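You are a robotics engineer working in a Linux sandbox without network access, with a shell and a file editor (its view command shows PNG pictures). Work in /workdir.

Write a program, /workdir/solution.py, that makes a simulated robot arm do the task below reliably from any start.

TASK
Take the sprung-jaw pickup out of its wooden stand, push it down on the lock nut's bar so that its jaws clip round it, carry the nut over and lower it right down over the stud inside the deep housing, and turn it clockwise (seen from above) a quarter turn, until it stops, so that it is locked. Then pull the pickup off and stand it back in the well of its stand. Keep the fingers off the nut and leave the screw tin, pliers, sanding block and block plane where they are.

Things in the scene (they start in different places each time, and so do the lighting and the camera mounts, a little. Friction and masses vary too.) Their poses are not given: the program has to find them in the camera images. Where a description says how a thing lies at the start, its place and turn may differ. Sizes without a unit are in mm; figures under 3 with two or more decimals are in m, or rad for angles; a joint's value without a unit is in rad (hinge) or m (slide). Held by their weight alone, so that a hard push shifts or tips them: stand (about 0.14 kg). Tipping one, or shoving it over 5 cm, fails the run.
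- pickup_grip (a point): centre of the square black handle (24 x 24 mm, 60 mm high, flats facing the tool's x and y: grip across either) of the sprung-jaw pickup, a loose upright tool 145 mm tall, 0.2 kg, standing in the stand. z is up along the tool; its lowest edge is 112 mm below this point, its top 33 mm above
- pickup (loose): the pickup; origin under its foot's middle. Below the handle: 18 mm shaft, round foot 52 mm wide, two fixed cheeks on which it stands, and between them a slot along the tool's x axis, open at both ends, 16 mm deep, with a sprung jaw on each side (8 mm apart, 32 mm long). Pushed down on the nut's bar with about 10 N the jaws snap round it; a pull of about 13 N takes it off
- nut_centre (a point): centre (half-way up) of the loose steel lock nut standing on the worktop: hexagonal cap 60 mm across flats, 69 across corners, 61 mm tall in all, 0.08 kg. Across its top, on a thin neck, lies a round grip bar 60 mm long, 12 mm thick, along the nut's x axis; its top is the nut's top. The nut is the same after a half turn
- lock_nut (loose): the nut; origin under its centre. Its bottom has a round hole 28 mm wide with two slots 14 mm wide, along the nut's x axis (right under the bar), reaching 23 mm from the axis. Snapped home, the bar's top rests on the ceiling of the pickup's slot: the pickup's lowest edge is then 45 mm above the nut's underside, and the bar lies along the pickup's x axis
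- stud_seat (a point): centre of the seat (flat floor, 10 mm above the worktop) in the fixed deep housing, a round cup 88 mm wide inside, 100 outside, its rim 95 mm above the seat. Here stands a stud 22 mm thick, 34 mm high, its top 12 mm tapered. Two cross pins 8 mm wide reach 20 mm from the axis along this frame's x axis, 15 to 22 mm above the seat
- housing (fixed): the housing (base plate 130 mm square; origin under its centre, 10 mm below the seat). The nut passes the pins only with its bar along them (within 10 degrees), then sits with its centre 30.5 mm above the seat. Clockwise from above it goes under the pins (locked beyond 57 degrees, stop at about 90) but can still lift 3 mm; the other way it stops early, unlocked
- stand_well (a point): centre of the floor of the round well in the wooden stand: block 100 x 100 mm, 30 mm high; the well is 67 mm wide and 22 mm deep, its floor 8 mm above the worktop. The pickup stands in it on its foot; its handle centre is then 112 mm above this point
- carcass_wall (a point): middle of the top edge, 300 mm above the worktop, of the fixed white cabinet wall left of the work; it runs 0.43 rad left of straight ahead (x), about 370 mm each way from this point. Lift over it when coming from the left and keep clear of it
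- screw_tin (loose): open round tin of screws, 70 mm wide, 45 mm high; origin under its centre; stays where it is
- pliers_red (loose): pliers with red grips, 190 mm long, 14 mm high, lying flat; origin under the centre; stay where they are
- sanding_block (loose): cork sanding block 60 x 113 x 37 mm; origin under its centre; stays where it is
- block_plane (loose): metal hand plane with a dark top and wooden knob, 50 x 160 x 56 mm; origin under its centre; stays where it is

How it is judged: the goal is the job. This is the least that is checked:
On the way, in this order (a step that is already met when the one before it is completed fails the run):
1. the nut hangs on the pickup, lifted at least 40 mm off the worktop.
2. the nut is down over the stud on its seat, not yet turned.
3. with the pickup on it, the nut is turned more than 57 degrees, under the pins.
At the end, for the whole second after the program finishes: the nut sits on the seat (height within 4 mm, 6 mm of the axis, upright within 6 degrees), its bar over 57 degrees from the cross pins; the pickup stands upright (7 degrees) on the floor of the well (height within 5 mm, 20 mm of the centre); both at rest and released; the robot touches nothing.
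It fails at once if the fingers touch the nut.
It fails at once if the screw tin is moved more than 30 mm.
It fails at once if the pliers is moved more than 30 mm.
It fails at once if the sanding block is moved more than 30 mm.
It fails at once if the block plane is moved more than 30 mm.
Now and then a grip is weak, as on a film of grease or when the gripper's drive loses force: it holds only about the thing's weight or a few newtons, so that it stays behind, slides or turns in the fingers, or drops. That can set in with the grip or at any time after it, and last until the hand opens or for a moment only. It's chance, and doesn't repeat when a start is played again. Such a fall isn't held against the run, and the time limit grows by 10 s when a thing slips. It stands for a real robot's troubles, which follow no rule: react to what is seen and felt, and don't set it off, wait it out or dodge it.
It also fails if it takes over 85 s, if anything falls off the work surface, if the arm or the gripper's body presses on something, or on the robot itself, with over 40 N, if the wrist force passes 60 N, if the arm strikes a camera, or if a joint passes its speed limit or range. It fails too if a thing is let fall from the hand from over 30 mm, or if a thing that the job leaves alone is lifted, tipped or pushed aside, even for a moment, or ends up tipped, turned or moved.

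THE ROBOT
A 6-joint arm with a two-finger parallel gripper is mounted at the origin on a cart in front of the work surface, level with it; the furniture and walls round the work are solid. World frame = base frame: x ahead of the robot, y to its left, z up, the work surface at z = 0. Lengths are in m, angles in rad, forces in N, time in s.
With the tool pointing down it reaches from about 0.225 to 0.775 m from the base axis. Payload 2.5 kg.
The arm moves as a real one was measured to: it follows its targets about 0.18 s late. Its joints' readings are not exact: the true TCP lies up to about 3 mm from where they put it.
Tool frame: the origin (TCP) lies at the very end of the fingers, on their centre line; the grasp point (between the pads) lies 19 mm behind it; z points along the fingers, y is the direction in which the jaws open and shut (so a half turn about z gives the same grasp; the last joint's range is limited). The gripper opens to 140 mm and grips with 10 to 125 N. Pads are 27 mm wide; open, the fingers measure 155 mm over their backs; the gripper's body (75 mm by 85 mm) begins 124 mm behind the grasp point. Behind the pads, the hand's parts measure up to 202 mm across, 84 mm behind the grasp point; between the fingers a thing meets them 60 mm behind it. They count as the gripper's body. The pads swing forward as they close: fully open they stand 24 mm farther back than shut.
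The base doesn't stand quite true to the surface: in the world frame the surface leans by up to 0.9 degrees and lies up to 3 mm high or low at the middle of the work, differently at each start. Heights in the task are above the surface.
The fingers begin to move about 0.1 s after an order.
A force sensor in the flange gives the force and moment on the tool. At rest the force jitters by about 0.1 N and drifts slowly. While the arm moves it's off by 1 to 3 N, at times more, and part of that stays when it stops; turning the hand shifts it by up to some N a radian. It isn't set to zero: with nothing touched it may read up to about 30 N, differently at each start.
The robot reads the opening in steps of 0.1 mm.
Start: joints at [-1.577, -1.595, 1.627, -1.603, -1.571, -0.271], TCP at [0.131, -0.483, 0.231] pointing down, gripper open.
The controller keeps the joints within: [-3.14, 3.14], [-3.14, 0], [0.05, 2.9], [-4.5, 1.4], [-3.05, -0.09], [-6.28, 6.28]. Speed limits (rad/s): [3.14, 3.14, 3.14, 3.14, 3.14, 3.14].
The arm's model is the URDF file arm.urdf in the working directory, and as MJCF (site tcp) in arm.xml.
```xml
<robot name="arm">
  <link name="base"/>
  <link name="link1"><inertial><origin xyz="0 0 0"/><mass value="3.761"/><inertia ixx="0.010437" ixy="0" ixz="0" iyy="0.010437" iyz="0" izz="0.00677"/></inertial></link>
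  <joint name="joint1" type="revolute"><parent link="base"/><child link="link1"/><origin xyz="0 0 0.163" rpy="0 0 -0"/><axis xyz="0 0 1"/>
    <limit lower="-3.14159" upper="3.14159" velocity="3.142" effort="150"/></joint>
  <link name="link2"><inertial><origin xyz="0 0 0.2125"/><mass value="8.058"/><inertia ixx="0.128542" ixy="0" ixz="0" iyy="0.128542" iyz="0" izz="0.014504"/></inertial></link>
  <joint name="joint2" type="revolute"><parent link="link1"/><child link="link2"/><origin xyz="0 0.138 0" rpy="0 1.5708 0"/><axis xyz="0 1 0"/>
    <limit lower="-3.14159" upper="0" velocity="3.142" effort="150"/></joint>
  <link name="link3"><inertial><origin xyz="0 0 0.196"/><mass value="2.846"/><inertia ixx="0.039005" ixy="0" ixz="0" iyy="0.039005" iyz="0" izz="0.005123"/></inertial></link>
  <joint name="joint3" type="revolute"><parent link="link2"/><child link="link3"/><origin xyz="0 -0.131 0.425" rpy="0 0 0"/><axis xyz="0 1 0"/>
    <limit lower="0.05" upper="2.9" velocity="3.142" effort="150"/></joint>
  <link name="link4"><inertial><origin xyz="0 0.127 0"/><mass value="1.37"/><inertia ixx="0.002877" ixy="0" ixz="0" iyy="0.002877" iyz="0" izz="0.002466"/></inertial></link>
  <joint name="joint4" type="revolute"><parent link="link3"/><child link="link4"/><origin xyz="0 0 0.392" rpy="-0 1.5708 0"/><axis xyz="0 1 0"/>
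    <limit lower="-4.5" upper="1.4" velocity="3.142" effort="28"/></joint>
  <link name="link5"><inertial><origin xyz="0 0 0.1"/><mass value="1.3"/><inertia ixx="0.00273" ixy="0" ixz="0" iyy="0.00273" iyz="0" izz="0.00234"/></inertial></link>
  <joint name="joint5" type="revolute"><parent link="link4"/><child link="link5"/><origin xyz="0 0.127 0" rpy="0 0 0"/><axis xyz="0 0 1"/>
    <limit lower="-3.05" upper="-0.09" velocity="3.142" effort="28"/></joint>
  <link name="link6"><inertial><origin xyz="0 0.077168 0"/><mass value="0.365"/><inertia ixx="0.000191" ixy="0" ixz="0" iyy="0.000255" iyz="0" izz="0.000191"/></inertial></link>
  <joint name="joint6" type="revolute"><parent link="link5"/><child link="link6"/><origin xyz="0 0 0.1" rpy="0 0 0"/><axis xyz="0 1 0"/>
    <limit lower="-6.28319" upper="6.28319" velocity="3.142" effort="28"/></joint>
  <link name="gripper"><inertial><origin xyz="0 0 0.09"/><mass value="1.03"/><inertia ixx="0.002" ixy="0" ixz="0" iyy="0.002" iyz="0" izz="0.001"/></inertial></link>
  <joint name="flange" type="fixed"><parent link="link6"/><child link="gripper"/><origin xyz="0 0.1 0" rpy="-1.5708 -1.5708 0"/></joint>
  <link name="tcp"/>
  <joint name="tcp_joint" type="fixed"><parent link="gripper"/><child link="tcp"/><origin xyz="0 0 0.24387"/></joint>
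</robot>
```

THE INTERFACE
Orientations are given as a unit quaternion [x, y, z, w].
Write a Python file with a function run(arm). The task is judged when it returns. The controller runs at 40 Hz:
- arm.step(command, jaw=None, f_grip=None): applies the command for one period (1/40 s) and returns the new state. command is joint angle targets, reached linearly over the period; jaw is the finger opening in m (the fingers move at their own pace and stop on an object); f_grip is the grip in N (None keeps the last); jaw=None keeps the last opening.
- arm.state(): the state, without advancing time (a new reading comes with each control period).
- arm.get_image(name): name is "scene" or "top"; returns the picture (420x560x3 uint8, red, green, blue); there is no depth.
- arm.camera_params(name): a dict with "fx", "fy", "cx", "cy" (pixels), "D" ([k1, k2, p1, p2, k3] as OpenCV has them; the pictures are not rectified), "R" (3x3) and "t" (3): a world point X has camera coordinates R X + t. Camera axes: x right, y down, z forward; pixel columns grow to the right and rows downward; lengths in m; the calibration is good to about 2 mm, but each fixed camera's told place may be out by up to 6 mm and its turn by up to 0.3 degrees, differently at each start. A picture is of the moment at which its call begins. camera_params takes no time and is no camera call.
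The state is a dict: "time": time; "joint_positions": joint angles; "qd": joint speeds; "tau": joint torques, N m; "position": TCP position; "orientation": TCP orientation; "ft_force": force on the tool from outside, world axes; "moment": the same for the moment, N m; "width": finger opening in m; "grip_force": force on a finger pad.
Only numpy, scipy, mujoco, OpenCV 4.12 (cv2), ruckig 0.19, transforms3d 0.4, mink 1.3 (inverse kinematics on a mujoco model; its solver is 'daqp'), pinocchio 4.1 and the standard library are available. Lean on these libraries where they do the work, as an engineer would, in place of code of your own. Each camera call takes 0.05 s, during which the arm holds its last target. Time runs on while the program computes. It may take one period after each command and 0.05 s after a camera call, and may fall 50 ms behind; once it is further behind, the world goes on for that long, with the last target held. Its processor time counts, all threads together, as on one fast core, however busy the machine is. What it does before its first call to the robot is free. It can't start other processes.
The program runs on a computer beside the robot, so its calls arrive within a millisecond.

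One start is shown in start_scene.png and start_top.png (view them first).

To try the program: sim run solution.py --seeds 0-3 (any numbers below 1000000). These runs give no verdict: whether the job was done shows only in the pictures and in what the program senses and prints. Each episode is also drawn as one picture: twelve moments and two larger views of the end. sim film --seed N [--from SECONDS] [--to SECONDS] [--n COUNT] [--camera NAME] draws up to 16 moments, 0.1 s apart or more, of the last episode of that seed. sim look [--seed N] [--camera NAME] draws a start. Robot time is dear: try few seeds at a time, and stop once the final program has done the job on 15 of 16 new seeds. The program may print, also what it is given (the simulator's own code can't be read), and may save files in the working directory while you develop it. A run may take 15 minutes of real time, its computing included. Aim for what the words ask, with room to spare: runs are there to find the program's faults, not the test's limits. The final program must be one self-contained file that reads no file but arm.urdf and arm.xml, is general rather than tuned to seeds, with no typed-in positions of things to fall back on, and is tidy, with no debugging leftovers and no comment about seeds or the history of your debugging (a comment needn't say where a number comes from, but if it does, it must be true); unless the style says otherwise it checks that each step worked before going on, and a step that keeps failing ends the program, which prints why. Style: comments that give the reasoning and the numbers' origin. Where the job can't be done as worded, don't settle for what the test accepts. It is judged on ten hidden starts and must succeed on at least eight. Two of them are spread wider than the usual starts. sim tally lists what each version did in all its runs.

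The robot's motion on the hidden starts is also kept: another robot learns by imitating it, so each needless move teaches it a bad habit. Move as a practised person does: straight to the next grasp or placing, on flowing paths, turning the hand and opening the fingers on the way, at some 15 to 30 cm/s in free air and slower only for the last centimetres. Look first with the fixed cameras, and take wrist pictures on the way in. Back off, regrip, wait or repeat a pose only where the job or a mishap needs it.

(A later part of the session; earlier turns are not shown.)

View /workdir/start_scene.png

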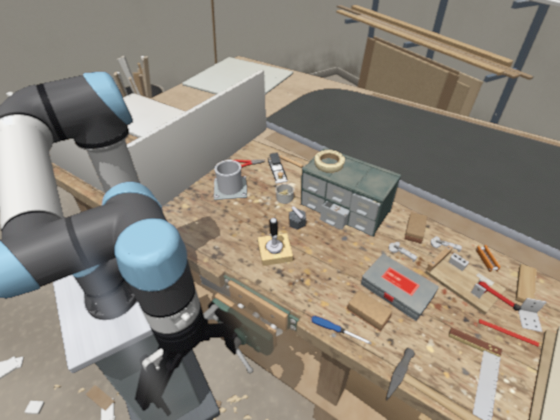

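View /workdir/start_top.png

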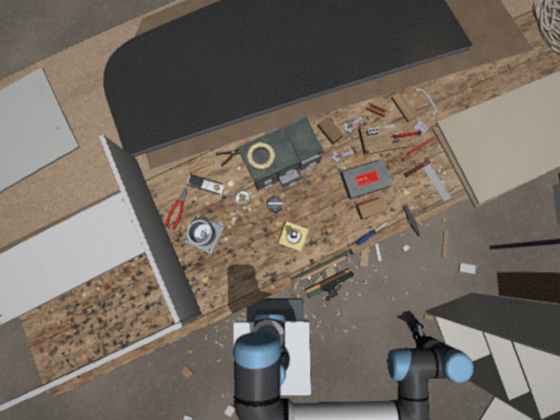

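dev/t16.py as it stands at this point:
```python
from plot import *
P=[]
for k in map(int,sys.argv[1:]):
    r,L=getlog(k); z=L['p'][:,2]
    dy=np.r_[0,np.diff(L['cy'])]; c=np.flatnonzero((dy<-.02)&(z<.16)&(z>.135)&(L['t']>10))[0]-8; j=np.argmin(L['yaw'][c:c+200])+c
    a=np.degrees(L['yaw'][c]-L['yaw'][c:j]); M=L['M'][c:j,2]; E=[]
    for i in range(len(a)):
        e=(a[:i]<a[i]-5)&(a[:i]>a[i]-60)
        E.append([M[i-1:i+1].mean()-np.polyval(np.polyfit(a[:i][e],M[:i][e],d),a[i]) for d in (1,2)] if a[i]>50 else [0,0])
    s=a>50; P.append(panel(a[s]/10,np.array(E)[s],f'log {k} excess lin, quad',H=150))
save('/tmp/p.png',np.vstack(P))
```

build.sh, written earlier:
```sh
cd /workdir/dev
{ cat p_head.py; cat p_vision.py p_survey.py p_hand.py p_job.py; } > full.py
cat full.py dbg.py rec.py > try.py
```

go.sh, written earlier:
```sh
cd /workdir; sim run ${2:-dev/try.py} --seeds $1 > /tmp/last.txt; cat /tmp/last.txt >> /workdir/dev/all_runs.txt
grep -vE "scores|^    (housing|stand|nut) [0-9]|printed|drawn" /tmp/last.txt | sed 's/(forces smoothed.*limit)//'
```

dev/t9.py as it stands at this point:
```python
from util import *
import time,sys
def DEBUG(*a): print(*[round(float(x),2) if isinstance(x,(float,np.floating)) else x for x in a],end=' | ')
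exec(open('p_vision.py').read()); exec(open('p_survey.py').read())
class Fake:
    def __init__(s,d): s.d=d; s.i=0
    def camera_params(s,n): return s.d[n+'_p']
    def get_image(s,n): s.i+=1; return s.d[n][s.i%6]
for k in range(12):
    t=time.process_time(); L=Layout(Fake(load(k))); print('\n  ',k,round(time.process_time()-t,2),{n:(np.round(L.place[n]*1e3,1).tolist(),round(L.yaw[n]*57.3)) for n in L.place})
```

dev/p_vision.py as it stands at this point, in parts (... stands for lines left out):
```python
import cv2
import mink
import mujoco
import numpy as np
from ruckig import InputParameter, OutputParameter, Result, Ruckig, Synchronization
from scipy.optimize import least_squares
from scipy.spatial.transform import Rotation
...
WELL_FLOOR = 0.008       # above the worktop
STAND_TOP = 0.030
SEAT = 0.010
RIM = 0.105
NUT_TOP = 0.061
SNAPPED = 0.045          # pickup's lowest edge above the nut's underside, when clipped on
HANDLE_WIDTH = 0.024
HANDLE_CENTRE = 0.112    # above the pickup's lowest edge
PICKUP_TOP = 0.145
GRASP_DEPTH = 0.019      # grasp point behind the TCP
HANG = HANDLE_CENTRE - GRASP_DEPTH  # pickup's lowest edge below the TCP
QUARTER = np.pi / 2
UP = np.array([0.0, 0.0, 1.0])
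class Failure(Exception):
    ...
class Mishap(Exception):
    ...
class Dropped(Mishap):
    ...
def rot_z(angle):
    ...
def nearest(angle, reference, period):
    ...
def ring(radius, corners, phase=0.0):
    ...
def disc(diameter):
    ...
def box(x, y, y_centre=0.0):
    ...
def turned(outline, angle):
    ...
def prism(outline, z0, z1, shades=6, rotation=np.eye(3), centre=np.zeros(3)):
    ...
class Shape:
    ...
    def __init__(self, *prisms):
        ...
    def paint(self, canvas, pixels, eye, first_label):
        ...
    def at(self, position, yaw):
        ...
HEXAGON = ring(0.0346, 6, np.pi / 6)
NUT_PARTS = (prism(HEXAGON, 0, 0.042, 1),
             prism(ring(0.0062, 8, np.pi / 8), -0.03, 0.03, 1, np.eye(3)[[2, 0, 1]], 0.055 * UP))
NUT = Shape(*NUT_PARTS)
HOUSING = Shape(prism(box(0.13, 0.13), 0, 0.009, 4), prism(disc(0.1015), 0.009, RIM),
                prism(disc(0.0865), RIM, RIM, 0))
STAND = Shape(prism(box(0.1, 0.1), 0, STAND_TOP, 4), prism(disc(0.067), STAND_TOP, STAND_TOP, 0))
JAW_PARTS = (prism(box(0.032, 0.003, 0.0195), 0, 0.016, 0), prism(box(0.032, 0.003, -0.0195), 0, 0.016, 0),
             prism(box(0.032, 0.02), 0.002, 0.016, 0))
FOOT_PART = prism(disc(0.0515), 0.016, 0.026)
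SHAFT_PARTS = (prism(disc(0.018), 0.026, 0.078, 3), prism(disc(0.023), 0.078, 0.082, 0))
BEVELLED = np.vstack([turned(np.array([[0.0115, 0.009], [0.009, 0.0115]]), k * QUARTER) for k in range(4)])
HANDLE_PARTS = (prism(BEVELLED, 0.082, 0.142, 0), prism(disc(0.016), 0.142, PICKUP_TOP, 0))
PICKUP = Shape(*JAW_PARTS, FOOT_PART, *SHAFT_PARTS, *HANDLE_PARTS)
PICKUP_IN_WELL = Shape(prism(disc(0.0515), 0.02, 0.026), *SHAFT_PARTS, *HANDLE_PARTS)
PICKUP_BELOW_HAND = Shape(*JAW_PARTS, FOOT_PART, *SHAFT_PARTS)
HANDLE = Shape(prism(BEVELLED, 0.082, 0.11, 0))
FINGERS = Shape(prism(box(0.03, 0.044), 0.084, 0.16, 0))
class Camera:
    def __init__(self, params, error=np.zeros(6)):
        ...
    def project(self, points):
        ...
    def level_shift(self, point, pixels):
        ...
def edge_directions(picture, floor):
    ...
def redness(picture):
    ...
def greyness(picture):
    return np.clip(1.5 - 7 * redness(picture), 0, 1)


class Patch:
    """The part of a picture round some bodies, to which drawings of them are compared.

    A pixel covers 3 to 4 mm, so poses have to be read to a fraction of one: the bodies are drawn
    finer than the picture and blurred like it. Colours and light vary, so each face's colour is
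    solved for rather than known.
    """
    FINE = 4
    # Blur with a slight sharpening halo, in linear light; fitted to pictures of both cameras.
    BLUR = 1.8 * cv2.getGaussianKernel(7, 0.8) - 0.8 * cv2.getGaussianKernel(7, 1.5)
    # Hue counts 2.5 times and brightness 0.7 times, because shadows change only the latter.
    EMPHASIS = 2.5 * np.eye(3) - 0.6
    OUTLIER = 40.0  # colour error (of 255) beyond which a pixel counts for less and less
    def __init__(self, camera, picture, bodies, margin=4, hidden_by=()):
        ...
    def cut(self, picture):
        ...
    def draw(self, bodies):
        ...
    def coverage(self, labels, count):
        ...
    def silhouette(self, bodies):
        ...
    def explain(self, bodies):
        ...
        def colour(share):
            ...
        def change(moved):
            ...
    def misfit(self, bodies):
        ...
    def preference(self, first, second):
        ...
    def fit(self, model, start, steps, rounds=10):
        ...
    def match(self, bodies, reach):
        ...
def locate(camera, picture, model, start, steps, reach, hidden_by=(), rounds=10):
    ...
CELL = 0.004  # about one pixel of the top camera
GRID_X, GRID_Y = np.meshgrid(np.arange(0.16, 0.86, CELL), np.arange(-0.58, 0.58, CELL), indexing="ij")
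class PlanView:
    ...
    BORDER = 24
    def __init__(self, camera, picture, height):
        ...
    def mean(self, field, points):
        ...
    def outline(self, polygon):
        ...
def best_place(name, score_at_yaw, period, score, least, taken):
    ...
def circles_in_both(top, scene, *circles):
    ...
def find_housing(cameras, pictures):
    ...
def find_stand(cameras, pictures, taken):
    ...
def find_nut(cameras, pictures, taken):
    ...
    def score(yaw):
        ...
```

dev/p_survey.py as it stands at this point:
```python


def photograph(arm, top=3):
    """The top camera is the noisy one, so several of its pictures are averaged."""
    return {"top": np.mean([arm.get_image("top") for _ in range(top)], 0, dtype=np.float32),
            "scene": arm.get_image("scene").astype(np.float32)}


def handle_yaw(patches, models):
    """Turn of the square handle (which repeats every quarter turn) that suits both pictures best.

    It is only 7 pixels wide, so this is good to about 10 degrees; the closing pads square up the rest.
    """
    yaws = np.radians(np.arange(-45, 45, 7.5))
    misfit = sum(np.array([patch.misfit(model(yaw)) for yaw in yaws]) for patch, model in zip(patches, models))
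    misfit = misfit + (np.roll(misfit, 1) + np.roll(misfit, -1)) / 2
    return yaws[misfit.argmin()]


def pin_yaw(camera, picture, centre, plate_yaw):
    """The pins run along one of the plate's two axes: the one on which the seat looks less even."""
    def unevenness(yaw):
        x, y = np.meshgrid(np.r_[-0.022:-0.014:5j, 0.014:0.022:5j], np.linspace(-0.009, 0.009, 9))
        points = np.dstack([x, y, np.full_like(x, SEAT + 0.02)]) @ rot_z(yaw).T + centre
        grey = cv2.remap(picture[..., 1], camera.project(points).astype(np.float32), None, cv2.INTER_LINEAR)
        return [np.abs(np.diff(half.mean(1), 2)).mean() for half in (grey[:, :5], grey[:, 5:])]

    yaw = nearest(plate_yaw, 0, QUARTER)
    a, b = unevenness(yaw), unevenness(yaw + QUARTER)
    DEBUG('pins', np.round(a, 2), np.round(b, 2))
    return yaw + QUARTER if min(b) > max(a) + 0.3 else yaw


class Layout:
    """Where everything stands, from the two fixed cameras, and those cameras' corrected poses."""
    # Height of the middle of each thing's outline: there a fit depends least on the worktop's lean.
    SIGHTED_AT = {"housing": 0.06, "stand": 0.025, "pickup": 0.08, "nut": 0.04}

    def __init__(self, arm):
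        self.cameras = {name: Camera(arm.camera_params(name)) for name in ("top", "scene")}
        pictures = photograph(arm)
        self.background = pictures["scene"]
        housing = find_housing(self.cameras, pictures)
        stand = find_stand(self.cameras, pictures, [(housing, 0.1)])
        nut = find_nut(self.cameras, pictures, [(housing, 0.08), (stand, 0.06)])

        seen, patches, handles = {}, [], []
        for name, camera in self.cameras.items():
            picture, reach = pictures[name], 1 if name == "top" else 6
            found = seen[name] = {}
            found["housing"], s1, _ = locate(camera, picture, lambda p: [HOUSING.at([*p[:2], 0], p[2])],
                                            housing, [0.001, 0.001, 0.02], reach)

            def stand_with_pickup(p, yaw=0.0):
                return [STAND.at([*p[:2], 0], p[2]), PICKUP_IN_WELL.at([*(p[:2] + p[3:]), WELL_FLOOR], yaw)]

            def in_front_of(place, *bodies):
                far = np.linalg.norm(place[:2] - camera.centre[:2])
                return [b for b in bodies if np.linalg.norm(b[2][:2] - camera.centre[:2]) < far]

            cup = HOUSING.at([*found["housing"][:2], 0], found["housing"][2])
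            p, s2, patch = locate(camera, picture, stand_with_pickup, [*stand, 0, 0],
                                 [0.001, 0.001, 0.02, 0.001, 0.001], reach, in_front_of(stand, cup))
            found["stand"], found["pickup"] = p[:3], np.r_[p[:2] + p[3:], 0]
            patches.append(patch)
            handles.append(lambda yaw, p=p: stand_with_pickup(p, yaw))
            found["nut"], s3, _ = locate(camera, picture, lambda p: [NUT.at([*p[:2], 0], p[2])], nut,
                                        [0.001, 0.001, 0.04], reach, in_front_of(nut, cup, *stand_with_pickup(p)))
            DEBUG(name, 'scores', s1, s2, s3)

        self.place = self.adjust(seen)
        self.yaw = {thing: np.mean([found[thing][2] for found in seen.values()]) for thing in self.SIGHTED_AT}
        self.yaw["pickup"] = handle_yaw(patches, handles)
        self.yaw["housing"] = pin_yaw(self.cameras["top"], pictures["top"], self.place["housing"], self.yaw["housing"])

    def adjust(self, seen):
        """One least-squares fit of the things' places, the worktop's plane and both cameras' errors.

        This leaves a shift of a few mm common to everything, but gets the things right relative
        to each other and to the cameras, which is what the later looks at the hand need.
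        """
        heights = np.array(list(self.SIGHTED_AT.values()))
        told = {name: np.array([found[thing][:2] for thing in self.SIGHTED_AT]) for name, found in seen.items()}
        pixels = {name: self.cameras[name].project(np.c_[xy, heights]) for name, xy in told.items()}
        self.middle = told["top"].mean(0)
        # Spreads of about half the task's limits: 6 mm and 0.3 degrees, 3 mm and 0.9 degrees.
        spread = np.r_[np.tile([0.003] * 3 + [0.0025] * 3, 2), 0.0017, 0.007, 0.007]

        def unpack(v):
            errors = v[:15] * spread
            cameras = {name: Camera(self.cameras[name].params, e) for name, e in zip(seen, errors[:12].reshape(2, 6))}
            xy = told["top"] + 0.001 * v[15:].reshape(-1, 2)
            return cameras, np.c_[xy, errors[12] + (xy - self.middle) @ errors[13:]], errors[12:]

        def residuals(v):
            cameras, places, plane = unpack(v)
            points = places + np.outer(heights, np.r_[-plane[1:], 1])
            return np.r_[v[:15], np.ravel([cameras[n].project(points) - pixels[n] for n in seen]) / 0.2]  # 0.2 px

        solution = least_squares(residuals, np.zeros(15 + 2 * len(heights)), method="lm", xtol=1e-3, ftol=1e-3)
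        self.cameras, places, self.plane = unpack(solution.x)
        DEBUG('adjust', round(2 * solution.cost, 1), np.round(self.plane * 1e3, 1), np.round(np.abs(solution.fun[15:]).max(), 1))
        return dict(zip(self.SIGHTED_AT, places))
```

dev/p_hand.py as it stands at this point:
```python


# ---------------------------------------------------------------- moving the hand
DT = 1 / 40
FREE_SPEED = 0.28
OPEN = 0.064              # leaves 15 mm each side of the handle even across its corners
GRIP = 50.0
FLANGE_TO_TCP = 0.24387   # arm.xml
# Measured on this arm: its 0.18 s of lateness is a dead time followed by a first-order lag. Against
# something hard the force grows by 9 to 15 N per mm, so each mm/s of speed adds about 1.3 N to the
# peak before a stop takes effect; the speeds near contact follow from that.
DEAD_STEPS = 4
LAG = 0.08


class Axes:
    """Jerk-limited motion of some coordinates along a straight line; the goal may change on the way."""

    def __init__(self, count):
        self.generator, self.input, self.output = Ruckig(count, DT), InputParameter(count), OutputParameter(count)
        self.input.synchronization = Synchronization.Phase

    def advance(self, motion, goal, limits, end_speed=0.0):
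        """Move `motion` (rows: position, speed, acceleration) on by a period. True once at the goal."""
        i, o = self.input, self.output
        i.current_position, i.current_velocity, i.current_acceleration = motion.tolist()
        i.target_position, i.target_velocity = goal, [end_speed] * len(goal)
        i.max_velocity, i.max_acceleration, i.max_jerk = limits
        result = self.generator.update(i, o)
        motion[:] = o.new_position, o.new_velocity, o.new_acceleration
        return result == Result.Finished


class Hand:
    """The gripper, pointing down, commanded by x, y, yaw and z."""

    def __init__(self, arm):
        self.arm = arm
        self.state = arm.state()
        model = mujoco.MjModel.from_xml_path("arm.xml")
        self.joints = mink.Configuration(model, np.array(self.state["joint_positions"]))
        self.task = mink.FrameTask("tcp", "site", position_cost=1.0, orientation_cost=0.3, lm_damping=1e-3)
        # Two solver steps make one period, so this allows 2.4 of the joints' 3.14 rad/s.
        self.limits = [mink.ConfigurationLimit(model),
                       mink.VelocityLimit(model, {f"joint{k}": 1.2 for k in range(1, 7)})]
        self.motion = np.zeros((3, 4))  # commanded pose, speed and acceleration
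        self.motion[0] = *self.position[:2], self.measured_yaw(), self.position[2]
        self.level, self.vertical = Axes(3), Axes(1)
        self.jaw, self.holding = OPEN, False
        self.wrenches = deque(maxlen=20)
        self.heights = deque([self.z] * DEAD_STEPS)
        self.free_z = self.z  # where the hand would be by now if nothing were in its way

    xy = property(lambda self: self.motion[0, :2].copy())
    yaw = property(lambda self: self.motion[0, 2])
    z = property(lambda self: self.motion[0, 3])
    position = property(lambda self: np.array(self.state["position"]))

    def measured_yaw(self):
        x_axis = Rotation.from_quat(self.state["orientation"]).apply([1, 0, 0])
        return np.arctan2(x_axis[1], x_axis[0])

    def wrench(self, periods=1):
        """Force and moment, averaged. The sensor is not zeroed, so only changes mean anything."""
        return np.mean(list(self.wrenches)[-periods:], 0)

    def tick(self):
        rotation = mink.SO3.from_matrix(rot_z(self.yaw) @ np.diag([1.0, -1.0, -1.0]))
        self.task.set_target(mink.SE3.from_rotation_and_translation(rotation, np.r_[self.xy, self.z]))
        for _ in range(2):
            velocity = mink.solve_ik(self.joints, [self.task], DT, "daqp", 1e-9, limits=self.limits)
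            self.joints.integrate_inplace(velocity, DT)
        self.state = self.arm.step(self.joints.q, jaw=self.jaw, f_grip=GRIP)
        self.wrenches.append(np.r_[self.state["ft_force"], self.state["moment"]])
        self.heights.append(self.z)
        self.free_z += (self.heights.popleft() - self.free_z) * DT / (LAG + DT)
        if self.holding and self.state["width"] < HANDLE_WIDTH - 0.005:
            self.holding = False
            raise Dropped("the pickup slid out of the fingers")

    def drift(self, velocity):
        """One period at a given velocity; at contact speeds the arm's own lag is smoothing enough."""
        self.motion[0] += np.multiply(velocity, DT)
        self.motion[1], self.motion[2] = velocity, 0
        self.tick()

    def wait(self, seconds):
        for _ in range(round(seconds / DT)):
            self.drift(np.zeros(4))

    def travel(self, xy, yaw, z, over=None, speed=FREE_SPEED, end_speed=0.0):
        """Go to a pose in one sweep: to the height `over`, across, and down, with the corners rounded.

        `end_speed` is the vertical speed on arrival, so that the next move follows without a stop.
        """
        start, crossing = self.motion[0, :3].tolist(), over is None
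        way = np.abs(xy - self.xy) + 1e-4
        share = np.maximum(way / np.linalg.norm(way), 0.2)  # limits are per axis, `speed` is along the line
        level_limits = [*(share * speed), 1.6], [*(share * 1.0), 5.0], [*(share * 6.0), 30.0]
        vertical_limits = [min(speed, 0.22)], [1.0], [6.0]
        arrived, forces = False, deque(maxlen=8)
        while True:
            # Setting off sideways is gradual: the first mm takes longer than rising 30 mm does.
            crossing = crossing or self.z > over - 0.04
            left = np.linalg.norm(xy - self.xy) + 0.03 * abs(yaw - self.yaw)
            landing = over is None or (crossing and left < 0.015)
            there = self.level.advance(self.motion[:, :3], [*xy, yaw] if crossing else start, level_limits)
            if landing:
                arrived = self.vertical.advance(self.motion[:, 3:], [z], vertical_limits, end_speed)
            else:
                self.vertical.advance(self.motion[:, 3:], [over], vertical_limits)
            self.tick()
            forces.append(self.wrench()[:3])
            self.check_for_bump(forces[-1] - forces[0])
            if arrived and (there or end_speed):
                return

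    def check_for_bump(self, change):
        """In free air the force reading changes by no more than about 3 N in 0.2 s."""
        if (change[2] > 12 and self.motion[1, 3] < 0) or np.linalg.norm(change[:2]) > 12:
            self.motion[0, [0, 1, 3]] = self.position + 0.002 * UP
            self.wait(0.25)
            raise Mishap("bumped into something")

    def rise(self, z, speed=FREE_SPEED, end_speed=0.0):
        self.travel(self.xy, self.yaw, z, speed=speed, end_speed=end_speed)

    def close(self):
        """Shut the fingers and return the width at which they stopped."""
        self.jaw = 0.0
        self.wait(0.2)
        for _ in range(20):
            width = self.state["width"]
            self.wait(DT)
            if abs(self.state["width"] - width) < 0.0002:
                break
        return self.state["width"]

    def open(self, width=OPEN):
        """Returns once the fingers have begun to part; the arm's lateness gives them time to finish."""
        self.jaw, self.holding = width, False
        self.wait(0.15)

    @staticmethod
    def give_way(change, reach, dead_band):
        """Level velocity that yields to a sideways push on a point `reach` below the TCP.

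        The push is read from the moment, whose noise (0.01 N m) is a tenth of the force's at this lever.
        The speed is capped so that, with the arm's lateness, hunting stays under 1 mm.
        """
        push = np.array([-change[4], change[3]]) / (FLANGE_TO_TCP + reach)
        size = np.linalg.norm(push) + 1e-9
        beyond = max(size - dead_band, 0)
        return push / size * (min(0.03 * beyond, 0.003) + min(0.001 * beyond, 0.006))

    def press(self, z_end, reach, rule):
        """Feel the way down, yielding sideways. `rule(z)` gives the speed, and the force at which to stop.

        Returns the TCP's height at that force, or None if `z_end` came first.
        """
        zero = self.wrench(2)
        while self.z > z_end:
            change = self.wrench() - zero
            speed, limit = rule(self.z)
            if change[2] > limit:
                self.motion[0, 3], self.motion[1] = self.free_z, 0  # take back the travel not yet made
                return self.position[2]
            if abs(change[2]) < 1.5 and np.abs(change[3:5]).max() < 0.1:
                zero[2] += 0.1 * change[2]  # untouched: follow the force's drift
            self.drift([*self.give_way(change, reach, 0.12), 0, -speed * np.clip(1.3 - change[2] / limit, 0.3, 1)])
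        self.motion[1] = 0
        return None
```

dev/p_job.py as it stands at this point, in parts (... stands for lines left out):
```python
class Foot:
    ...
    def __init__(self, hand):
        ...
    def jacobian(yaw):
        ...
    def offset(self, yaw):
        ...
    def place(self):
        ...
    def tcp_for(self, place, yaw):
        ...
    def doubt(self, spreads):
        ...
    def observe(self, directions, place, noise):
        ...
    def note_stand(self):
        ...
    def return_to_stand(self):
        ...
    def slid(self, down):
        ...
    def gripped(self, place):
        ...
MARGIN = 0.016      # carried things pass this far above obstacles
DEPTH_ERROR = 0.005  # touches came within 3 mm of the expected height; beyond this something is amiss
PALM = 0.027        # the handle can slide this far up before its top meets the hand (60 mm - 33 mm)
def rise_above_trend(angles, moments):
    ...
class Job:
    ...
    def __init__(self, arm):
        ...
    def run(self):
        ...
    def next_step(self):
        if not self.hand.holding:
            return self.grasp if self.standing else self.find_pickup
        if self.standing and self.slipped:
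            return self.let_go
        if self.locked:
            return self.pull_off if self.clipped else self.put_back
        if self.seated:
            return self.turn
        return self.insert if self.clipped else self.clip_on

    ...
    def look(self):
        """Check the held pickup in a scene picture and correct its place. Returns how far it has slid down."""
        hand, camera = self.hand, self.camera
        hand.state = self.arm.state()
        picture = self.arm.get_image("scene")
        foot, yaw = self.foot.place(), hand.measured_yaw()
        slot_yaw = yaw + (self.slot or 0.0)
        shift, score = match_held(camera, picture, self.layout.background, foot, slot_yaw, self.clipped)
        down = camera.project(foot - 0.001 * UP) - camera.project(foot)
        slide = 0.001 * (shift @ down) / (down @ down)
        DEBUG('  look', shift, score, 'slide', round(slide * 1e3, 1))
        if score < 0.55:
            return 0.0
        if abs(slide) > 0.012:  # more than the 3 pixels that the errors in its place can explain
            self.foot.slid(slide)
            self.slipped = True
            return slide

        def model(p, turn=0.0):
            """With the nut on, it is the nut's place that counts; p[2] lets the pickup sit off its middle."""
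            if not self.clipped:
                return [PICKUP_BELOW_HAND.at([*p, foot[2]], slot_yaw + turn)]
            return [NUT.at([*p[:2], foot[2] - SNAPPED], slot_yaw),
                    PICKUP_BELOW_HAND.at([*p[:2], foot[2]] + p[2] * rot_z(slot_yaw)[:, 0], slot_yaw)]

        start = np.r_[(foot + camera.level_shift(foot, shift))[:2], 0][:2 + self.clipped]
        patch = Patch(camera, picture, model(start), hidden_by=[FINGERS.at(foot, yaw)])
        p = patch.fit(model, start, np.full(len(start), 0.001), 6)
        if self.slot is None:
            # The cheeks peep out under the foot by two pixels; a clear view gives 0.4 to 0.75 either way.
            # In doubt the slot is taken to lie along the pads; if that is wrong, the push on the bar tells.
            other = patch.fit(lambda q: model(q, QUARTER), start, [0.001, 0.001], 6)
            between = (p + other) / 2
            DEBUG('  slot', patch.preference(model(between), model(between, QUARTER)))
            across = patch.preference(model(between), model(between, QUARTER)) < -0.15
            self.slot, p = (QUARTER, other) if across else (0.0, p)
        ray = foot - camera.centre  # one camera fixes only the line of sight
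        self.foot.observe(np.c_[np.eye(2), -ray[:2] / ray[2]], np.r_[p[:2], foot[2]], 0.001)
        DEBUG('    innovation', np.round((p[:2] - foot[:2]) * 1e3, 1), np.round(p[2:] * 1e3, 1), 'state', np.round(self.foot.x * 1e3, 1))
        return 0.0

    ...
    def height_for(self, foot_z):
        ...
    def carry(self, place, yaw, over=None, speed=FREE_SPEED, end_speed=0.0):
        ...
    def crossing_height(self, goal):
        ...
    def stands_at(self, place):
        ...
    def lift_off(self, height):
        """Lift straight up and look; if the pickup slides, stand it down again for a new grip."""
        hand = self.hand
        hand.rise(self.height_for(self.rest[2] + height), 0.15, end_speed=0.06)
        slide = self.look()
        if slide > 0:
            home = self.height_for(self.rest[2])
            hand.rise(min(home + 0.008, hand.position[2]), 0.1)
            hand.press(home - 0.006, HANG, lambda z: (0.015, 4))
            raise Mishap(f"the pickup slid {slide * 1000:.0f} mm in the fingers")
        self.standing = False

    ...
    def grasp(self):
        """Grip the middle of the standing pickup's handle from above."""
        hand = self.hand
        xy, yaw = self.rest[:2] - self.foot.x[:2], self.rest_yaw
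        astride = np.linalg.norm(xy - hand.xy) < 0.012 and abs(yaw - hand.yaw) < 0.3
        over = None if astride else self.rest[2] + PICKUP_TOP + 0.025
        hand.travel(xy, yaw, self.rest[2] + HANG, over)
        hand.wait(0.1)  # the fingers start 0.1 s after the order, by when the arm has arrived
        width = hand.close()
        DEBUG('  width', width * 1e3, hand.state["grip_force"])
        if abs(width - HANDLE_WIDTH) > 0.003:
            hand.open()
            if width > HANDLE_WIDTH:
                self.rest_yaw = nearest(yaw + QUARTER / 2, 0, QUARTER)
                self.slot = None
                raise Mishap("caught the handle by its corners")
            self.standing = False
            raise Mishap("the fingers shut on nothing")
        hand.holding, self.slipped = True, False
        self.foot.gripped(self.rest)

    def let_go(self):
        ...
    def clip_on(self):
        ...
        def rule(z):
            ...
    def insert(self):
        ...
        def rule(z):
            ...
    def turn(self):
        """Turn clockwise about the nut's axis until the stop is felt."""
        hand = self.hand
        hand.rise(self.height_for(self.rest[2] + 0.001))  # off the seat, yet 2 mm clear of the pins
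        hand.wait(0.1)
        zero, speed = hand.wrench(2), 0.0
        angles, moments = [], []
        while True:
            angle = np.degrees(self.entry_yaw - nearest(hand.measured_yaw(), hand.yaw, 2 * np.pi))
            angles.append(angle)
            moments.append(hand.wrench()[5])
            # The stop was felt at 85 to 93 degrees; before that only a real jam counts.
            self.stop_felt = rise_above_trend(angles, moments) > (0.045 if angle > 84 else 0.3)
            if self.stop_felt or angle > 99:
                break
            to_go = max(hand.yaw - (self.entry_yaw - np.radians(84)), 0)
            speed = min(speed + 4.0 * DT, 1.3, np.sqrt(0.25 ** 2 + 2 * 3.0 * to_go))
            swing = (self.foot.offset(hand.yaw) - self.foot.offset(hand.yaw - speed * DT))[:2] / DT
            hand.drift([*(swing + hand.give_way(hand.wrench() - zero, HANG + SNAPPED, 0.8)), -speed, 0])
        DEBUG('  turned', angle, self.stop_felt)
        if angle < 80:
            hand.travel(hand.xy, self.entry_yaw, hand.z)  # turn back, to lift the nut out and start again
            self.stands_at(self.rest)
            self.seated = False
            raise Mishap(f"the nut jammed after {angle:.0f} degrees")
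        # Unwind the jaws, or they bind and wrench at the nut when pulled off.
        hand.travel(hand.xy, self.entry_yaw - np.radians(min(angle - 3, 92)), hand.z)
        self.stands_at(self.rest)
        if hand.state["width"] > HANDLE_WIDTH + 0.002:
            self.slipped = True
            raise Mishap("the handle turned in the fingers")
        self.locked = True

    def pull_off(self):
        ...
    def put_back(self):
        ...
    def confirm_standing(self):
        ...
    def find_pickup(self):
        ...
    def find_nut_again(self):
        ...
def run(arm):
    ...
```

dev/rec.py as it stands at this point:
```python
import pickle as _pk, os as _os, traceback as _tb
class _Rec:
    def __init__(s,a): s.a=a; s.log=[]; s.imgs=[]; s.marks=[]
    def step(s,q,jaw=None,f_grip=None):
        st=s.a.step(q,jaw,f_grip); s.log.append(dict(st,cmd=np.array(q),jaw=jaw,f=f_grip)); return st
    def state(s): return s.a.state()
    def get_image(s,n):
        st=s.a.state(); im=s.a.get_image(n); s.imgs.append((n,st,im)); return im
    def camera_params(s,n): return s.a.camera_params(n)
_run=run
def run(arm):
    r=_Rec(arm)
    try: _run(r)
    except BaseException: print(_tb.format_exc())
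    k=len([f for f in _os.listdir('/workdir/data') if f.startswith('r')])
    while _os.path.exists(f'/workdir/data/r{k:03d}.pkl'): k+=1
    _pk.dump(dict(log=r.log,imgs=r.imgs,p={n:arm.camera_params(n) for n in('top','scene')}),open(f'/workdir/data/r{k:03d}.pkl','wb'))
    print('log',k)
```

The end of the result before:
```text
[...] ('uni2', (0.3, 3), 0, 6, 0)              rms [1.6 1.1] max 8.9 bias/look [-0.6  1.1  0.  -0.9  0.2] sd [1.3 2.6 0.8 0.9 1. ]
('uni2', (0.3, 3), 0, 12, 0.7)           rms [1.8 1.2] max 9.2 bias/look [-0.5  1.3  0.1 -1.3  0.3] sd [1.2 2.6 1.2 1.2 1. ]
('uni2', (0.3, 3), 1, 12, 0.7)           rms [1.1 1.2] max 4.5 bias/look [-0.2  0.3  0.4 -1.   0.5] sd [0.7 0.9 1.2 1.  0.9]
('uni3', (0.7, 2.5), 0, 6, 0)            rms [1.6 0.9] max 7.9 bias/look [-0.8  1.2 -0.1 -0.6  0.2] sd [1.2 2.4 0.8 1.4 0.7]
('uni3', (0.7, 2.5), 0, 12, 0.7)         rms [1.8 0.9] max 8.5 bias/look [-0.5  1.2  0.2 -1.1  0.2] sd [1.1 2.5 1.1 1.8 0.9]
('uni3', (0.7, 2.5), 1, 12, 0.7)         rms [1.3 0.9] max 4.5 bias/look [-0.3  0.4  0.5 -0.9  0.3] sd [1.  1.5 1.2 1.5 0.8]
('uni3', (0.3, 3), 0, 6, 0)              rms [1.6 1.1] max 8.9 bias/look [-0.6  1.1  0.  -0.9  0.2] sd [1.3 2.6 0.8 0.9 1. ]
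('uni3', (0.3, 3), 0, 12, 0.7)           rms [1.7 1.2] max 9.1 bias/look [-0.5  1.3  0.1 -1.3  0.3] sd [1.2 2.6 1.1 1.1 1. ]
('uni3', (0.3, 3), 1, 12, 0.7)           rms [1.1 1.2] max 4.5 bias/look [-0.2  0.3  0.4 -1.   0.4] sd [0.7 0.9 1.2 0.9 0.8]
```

```bash
cd /workdir/dev; python3 t16.py 10 11 12 13 14 15; cp /tmp/p.png /tmp/p1.png; python3 plot.py 15 3.3 7.5
```

View /tmp/p1.png

View /tmp/p.png

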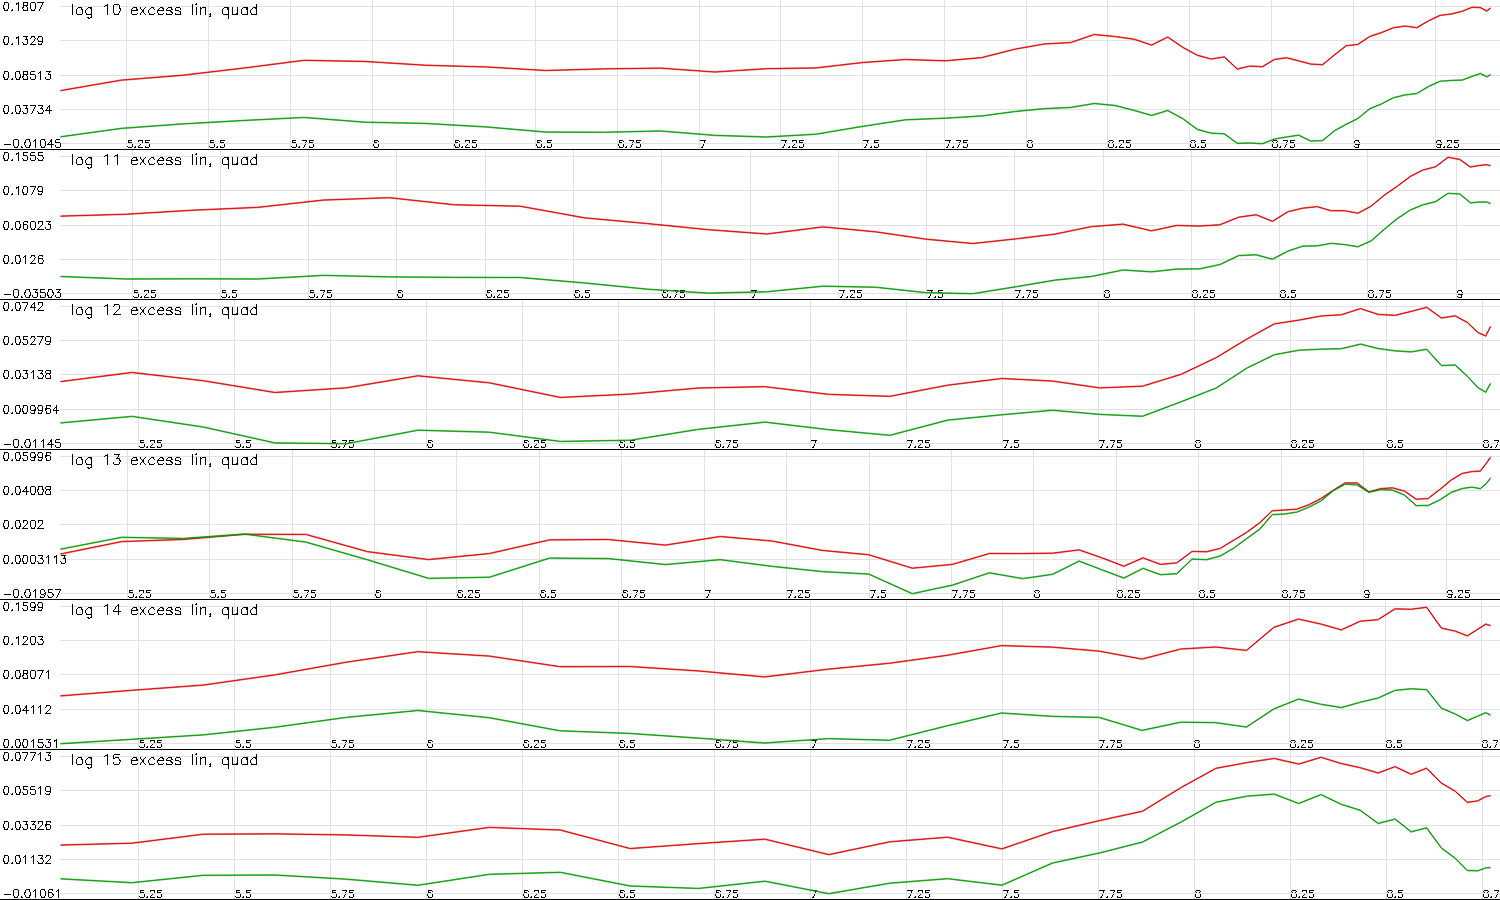

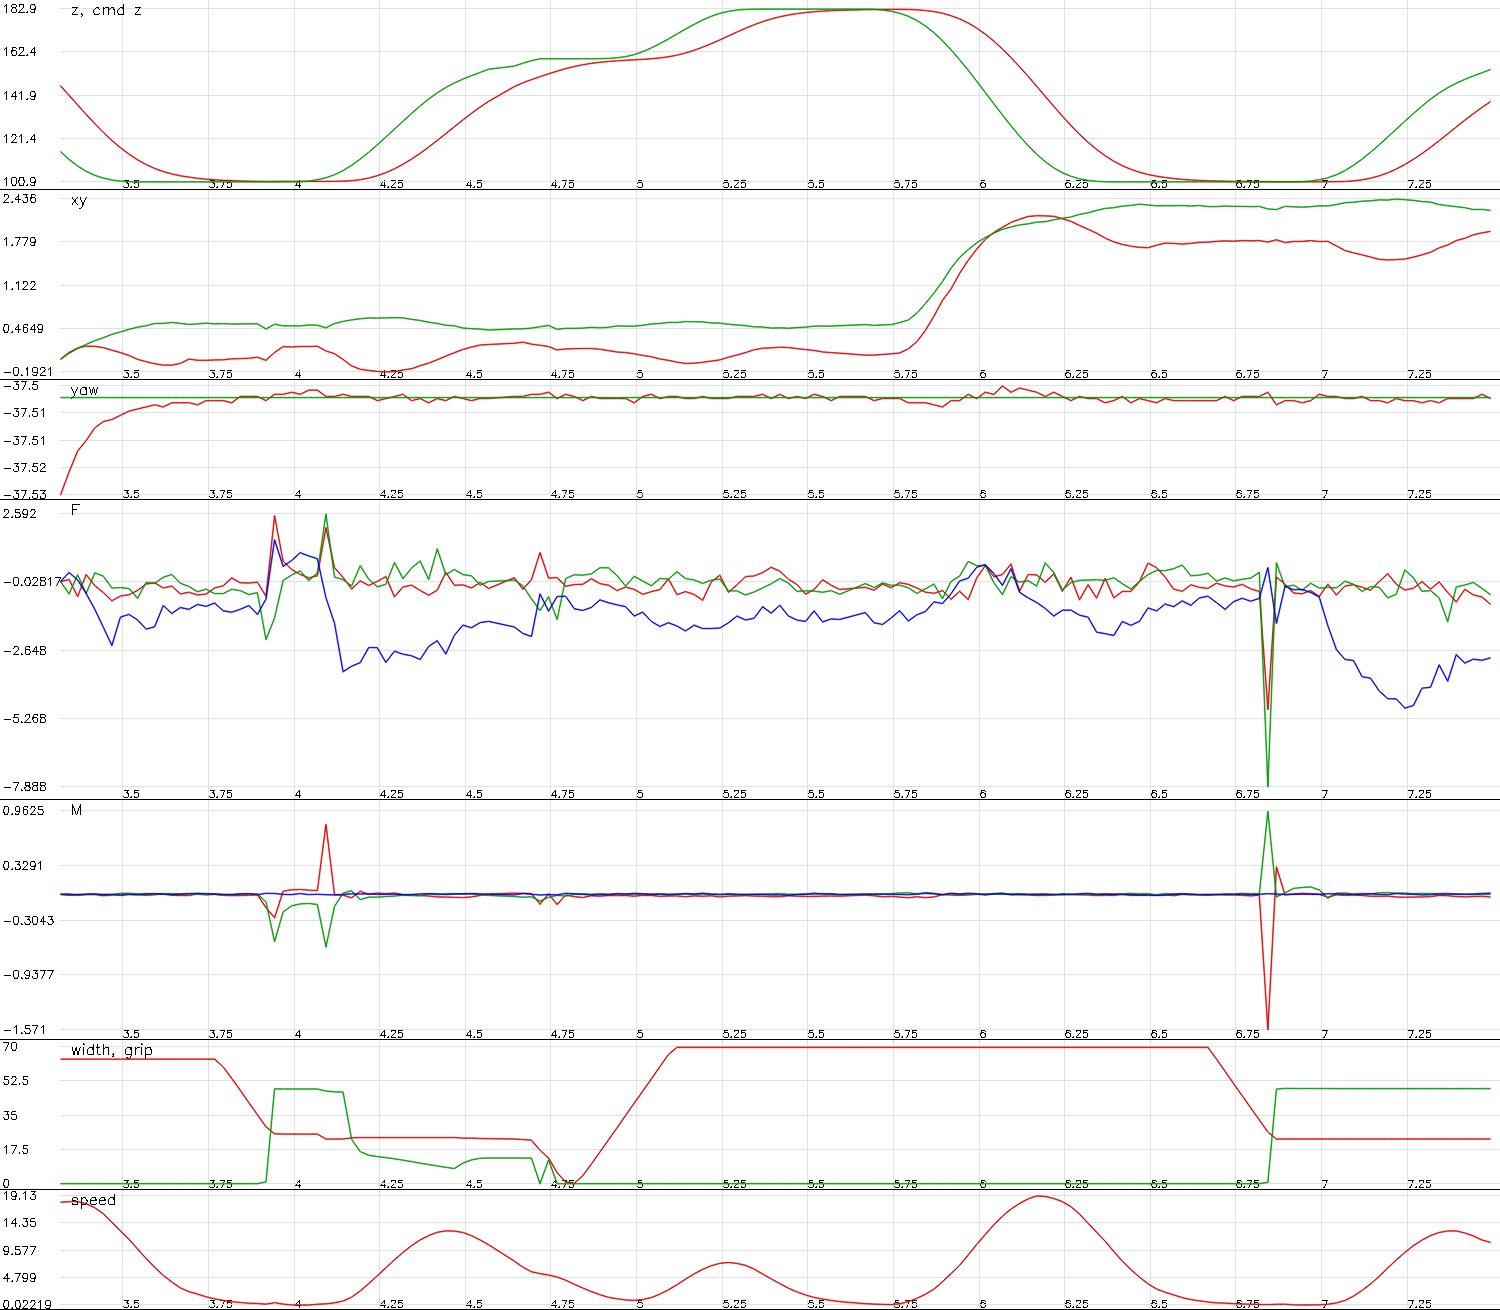

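```bash
cd /workdir/dev; cat > ed.py <<'E'
def sub(s,a,b):
    assert a in s,a
    return s.replace(a,b)
def between(s,a,b,new):
    i=s.index(a); j=s.index(b,i); return s[:i]+new+s[j:]
E
python3 - <<'E'
from ed import *
s=open('p_vision.py').read()
s=sub(s,"Hue counts 2.5 times and brightness 0.7 times","Hue counts 2.8 times and brightness 0.4 times"); s=sub(s,"2.5 * np.eye(3) - 0.6","2.8 * np.eye(3) - 0.8")
open('p_vision.py','w').write(s)

s=open('p_survey.py').read()
s=sub(s,"        self.background = pictures[\"scene\"]\n","")
s=sub(s,'''
    def adjust(''','''
        # The scene as it looks without the pickup, to tell its grey from grey that was always there.
        pickup = [PICKUP.at(self.place["pickup"] + WELL_FLOOR * UP, self.yaw["pickup"])]
        patch = Patch(self.cameras["scene"], pictures["scene"], pickup)
        self.background = pictures["scene"].copy()
        self.background[patch.window][patch.silhouette(pickup) > 0.05] = np.median(patch.picture, (0, 1))

    def adjust(''')
open('p_survey.py','w').write(s)

s=open('p_hand.py').read()
s=sub(s,'''    def measured_yaw''','''    weak = property(lambda self: self.holding and self.state["grip_force"] < GRIP / 2)

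    def measured_yaw''').replace('["position"]))\n\n    weak','["position"]))\n    weak')
open('p_hand.py','w').write(s)

s=open('p_job.py').read()
s=sub(s,"if self.standing and self.slipped:","if self.standing and (self.slipped or self.hand.weak):")
s=between(s,"        def model(p, turn=0.0):","        if self.slot is None:",'''        def carried(p, turn=0.0):
            """With the nut on, it is the nut's place that counts; p[2] lets the pickup sit off its middle."""
            if not self.clipped:
                return [PICKUP_BELOW_HAND.at([*p, foot[2]], slot_yaw + turn)]
            return [NUT.at([*p[:2], foot[2] - SNAPPED], slot_yaw),
                    PICKUP_BELOW_HAND.at([*p[:2], foot[2]] + p[2] * rot_z(slot_yaw)[:, 0], slot_yaw)]

        # The coarse match tends to sit half a pixel high. Over the nut, that is drawn as well: grey on grey.
        start = np.r_[(foot + camera.level_shift(foot, shift + [0, 0.6]))[:2], 0][:2 + self.clipped]
        behind = [] if self.clipped or self.locked else [NUT.at(self.nut, self.nut_yaw)]
        patch = Patch(camera, picture, carried(start), hidden_by=[FINGERS.at(foot, yaw)])
        p = patch.fit(lambda q: behind + carried(q), start, np.full(len(start), 0.001), 9)
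''')
s=sub(s,"lambda q: model(q, QUARTER), start, [0.001, 0.001], 6)","lambda q: carried(q, QUARTER), p, [0.001, 0.001], 5)").replace("model(between","carried(between")
s=sub(s,"np.r_[p[:2], foot[2]], 0.001)","np.r_[p[:2], foot[2]], 0.0013)")
s=sub(s,"        if slide > 0:","        if slide > 0 or hand.weak:")
s=sub(s,'''            raise Mishap(f"the pickup slid {slide * 1000:.0f} mm in the fingers")''','''            self.slipped = True
            raise Mishap(f"weak grip, the pickup slid {slide * 1000:.0f} mm")''')
s=sub(s,"# The stop was felt at 85 to 93 degrees; before that only a real jam counts.","# Slowing down leaves a bump in the moment as well, so short of 89 degrees only a real jam counts.")
s=sub(s,"angle > 84 else","angle > 89 else"); s=sub(s,"np.radians(84)), 0)","np.radians(82)), 0)")
open('p_job.py','w').write(s)
E
cat > rec.py <<'E'
import pickle as _pk, os as _os, traceback as _tb, json as _js
_INJ=None; _NOW={}
_D=DEBUG
def DEBUG(*a):
    if len(a)==2 and isinstance(a[1],str): _NOW.setdefault(a[1],a[0])
    _D(*a)
class _Rec:
    def __init__(s,a): s.a=a; s.log=[]; s.imgs=[]; s.t0=None; s.over=False; s.j=.0238; s.st=None; s.on=False
    def step(s,q,jaw=None,f_grip=None):
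        I=_INJ; s.on=False
        if I and 'step' in I and not s.over and s.st and I['step'] in _NOW and s.st['time']>=_NOW[I['step']]+I['t']:
            if s.t0 is None: s.t0=s.st['time']; print('   [inject]',I,round(s.t0,2))
            elif s.st['time']>s.t0+.2: s.j+=np.clip((s.st['grip_force']-I['n'])*4e-6,-1e-5,2e-5)
            if jaw>.02 or s.st['time']>s.t0+I.get('d',99) or (s.st['time']>s.t0+.3 and s.st['grip_force']<.02 and I['n']>0 and s.zero>6): s.over=True
            else: jaw=s.j if I['n']>0 else .026; s.on=True
        st=s.st=s.a.step(q,jaw,f_grip); s.log.append(dict(st,cmd=np.array(q),jaw=jaw,f=f_grip))
        s.zero=getattr(s,'zero',0)+1 if st['grip_force']<.02 else 0
        return s.hide(st)
    def hide(s,st): return dict(st,grip_force=48.) if (s.on or s.t0 and st['time']<s.t0+_INJ.get('d',0)+.3) and _INJ.get('hide') else st
    def state(s): return s.hide(s.a.state())
    def get_image(s,n):
        st=s.a.state(); im=s.a.get_image(n); s.imgs.append((n,st,im)); return im
    def camera_params(s,n): return s.a.camera_params(n)
_run=run
def run(arm):
    global _INJ
    for f in sorted(_os.listdir('/workdir/dev/queue')):
        try: _os.rename('/workdir/dev/queue/'+f,'/workdir/dev/taken/'+f)
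        except OSError: continue
        _INJ=_js.load(open('/workdir/dev/taken/'+f)); print('   [spec]',_INJ); break
    if _INJ and 'code' in _INJ:
        _i=Job.__init__
        def init(self,a): _i(self,a); exec(_INJ['code'],globals(),{'self':self})
        Job.__init__=init
    r=_Rec(arm)
    try: _run(r)
    except BaseException: print(_tb.format_exc())
    k=0
    while True:
        try: f=open(f'/workdir/data/r{k:03d}.pkl','xb'); break
        except FileExistsError: k+=1
    _pk.dump(dict(log=r.log,imgs=r.imgs,p={n:arm.camera_params(n) for n in('top','scene')}),f); f.close()
    print('log',k)
E
mkdir -p queue taken; cat > q.py <<'E'
import sys,json
for i,s in enumerate(eval(sys.argv[1])): json.dump(s,open(f'/workdir/dev/queue/{i:02d}.json','w'))
E
sh build.sh; python3 q.py "[dict(step='clip_on',t=1.7,n=2,hide=1),dict(step='insert',t=3,n=2.2,hide=1),dict(step='turn',t=1,n=2,hide=1),dict(step='insert',t=0,n=1.0,hide=1)]"; sh go.sh 12-15 | grep -vE "adjust|pins"
```

```text
seed 12: ran (44.28 s, 0.33 s of it while the program computed)
  peaks : {'wrist_N': 14.86, 'joint_speed': 0.41}
       [spec] {'step': 'clip_on', 't': 1.7, 'n': 2, 'hide': 1}
    {'housing': ([397.8, 225.8, -2.8], -30), 'stand': ([470.4, -157.4, 0.7], -18), 'pickup': ([470.7, -159.5, 0.7], -45), 'nut': ([609.5, 44.6, 0.0], -33)}
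    0.53 grasp
      width 23.236 48.512
    3.58 clip_on
      look [ 0 -1] 1.741 slide -5.0
      slot 0.796
        innovation [ 1.5 -0.2] [] state [ 0.6  0.5 -0.4  0.2  0. ]
       [inject] {'step': 'clip_on', 't': 1.7, 'n': 2, 'hide': 1} 5.28
      look [1 0] 1.297 slide -0.1
        innovation [ 0.5 -2.5] [] state [ 1.3 -0.6 -1.  -0.  -0. ]
      snap None
      nut again [-3.8  9.6] 11.309 0.181
    clip_on: the jaws missed the bar
    13.63 clip_on
      look [ 0 -4] 1.07 slide -19.2
      snap None
      nut again [-2.4 10.6] 9.303 0.194
    clip_on: the jaws missed the bar
    22.36 clip_on
      look [ 0 -5] 0.903 slide -24.0
      snap -11.14
    27.08 let_go
    27.23 grasp
      width 22.94 48.778
    28.38 insert
      look [ 0 -1] 1.171 slide -4.8
        innovation [0.4 1.3] [1.6] state [ 1.4 -0.   0.1 -0.   0.1]
      look [ 0 -1] 1.019 slide -4.3
        innovation [0.9 0.7] [1.3] state [1.8 0.2 0.4 0.1 0.1]
      seat -0.069 moved [-0.1 -0. ]
    34.31 turn
      turned 89.239 True
    37.21 pull_off
      pull 5.483
    37.96 put_back
      look [-1  0] 1.675 slide -0.0
        innovation [-3.5 -0.5] [] state [-0.4  1.3  0.3  1.8  0. ]
      well 0.146
      standing [-2.4 -1.4] 0.598 27.5 172.0 off well [-2.7 -1.3]
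    log 19
seed 13: ran (26.01 s, 0.28 s of it while the program computed)
  peaks : {'wrist_N': 10.48, 'joint_speed': 0.43}
       [spec] {'step': 'insert', 't': 0, 'n': 1.0, 'hide': 1}
    {'housing': ([510.1, 199.1, 0.8], -40), 'stand': ([507.3, -168.0, -0.7], -14), 'pickup': ([509.7, -168.7, -0.7], -45), 'nut': ([527.1, -0.8, 0.0], -6)}
    0.48 grasp
      width 22.94 48.536
    3.63 clip_on
      look [ 0 -1] 1.716 slide -4.9
      slot 0.851
        innovation [0.5 0.2] [] state [ 0.3  0.3 -0.2 -0.   0. ]
      look [ 0 -1] 1.506 slide -4.7
        innovation [0.8 0.1] [] state [ 0.4  0.5 -0.2  0.3 -0. ]
      snap -0.259
    7.46 insert
       [inject] {'step': 'insert', 't': 0, 'n': 1.0, 'hide': 1} 7.48
      look [ 0 -1] 1.25 slide -4.7
        innovation [0.7 0.5] [-0.3] state [ 0.4  0.6  0.   0.5 -0.1]
    insert: the pickup slid out of the fingers
    8.61 find_pickup
      standing [1.1 1.7] 0.549 27.0 148.5 off well [ 21.  168.7]
    8.98 grasp
      width 22.94 48.743
    10.46 insert
      look [ 0 -1] 1.262 slide -4.7
        innovation [-0.7  1.7] [0.5] state [ 0.2  1.2  0.  -0.2  0.2]
      look [0 0] 1.479 slide 0.0
        innovation [ 0.7 -1. ] [0.] state [ 0.3  0.9 -0.2  0.1  0.2]
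      seat 0.249 moved [-0.1  0. ]
    16.08 turn
      turned 89.244 True
    18.98 pull_off
      pull 6.788
    19.73 put_back
      look [ 0 -1] 1.811 slide -4.8
        innovation [-0.5  0.5] [] state [ 0.   1.4 -0.3  0.1  0.2]
      well 0.351
      standing [ 1.1 -1.9] 0.592 31.0 169.5 off well [ 1.1 -1.9]
    log 17
seed 14: ran (26.22 s, 0.38 s of it while the program computed)
  peaks : {'wrist_N': 11.22, 'joint_speed': 0.48}
       [spec] {'step': 'insert', 't': 3, 'n': 2.2, 'hide': 1}
    {'housing': ([584.7, 172.4, -0.0], 18), 'stand': ([628.8, -121.8, -0.0], 21), 'pickup': ([628.9, -119.2, -0.0], 30), 'nut': ([524.5, -35.9, -0.0], 64)}
    0.57 grasp
      width 22.94 48.972
    4.17 clip_on
      look [-1 -1] 1.663 slide -4.5
      slot 0.525
        innovation [-1.5  3.3] [] state [-1.5  2.6 -0.1  0.   0.1]
      look [ 0 -2] 1.537 slide -9.3
        innovation [1.5 5.2] [] state [-2.8  3.4  1.   1.8 -0.2]
      snap -0.076
    7.85 insert
      look [ 0 -1] 1.065 slide -4.6
        innovation [ 0.3 -1.1] [2.] state [-2.4  3.4  1.   1.4 -0.2]
      look [ 0 -1] 1.425 slide -4.4
        innovation [-1.6  1.8] [0.6] state [-2.4  4.8  1.2  0.2 -0.2]
       [inject] {'step': 'insert', 't': 3, 'n': 2.2, 'hide': 1} 10.85
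      seat -0.161 moved [0.2 0.3]
    13.6 turn
      turned 90.676 True
    16.6 pull_off
      pull 0.121
    pull_off: the pickup slid out of the fingers
    18.12 find_pickup
      standing [0.5 0.2] 0.411 57.0 126.0 off well [-44.  294.6]
    18.5 grasp
      width 22.94 48.757
    19.93 pull_off
      pull 6.282
    20.68 put_back
      look [0 1] 1.689 slide 4.7
        innovation [-3.9 -8.3] [] state [-5.   2.  -2.6  2.5 -0.3]
      well 5.461
      standing [3.8 3.6] 0.316 57.0 111.0 off well [3.7 3.8]
    log 16
seed 15: ran (27.64 s, 0.24 s of it while the program computed)
  peaks : {'wrist_N': 10.78, 'joint_speed': 0.41}
       [spec] {'step': 'turn', 't': 1, 'n': 2, 'hide': 1}
    {'housing': ([520.2, -172.1, -3.0], -13), 'stand': ([611.6, 207.9, 1.6], -27), 'pickup': ([615.0, 209.0, 1.7], -23), 'nut': ([538.2, -38.4, -1.4], -2)}
    0.44 grasp
      width 22.94 48.88
    4.84 clip_on
      look [0 0] 1.519 slide 0.0
      slot 0.834
        innovation [-0.1 -1.7] [] state [-0.4 -1.2 -0.4  0.1 -0.1]
      look [ 0 -1] 1.335 slide -4.6
        innovation [-1.8  0.1] [] state [-1.3 -1.1 -0.6 -0.1  0. ]
      snap -0.492
    8.99 insert
      look [ 0 -1] 1.245 slide -4.6
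        innovation [-0.8  0.7] [-0.7] state [-1.7 -1.2 -0.2 -0.1  0. ]
      look [ 0 -1] 1.543 slide -4.1
        innovation [-0.5 -0.5] [-0.6] state [-2.  -1.3 -0.3  0.   0. ]
      seat -0.037 moved [0. 0.]
    14.42 turn
       [inject] {'step': 'turn', 't': 1, 'n': 2, 'hide': 1} 15.44
      turned 89.239 True
    17.32 pull_off
      pull 0.12
    pull_off: the pickup slid out of the fingers
    18.84 find_pickup
      standing [-2.  -0.7] 0.531 28.0 200.0 off well [ -94.  -381.4]
    19.22 grasp
      width 22.94 48.508
    20.64 pull_off
      pull 7.348
    21.39 put_back
      look [ 0 -2] 1.555 slide -9.6
        innovation [3. 2.] [] state [-0.1 -1.2  0.7 -0.6  0.1]
      well 1.065
      standing [-1.4 -0.8] 0.404 29.5 167.0 off well [-1.5 -0.8]
    log 18
4 run
```

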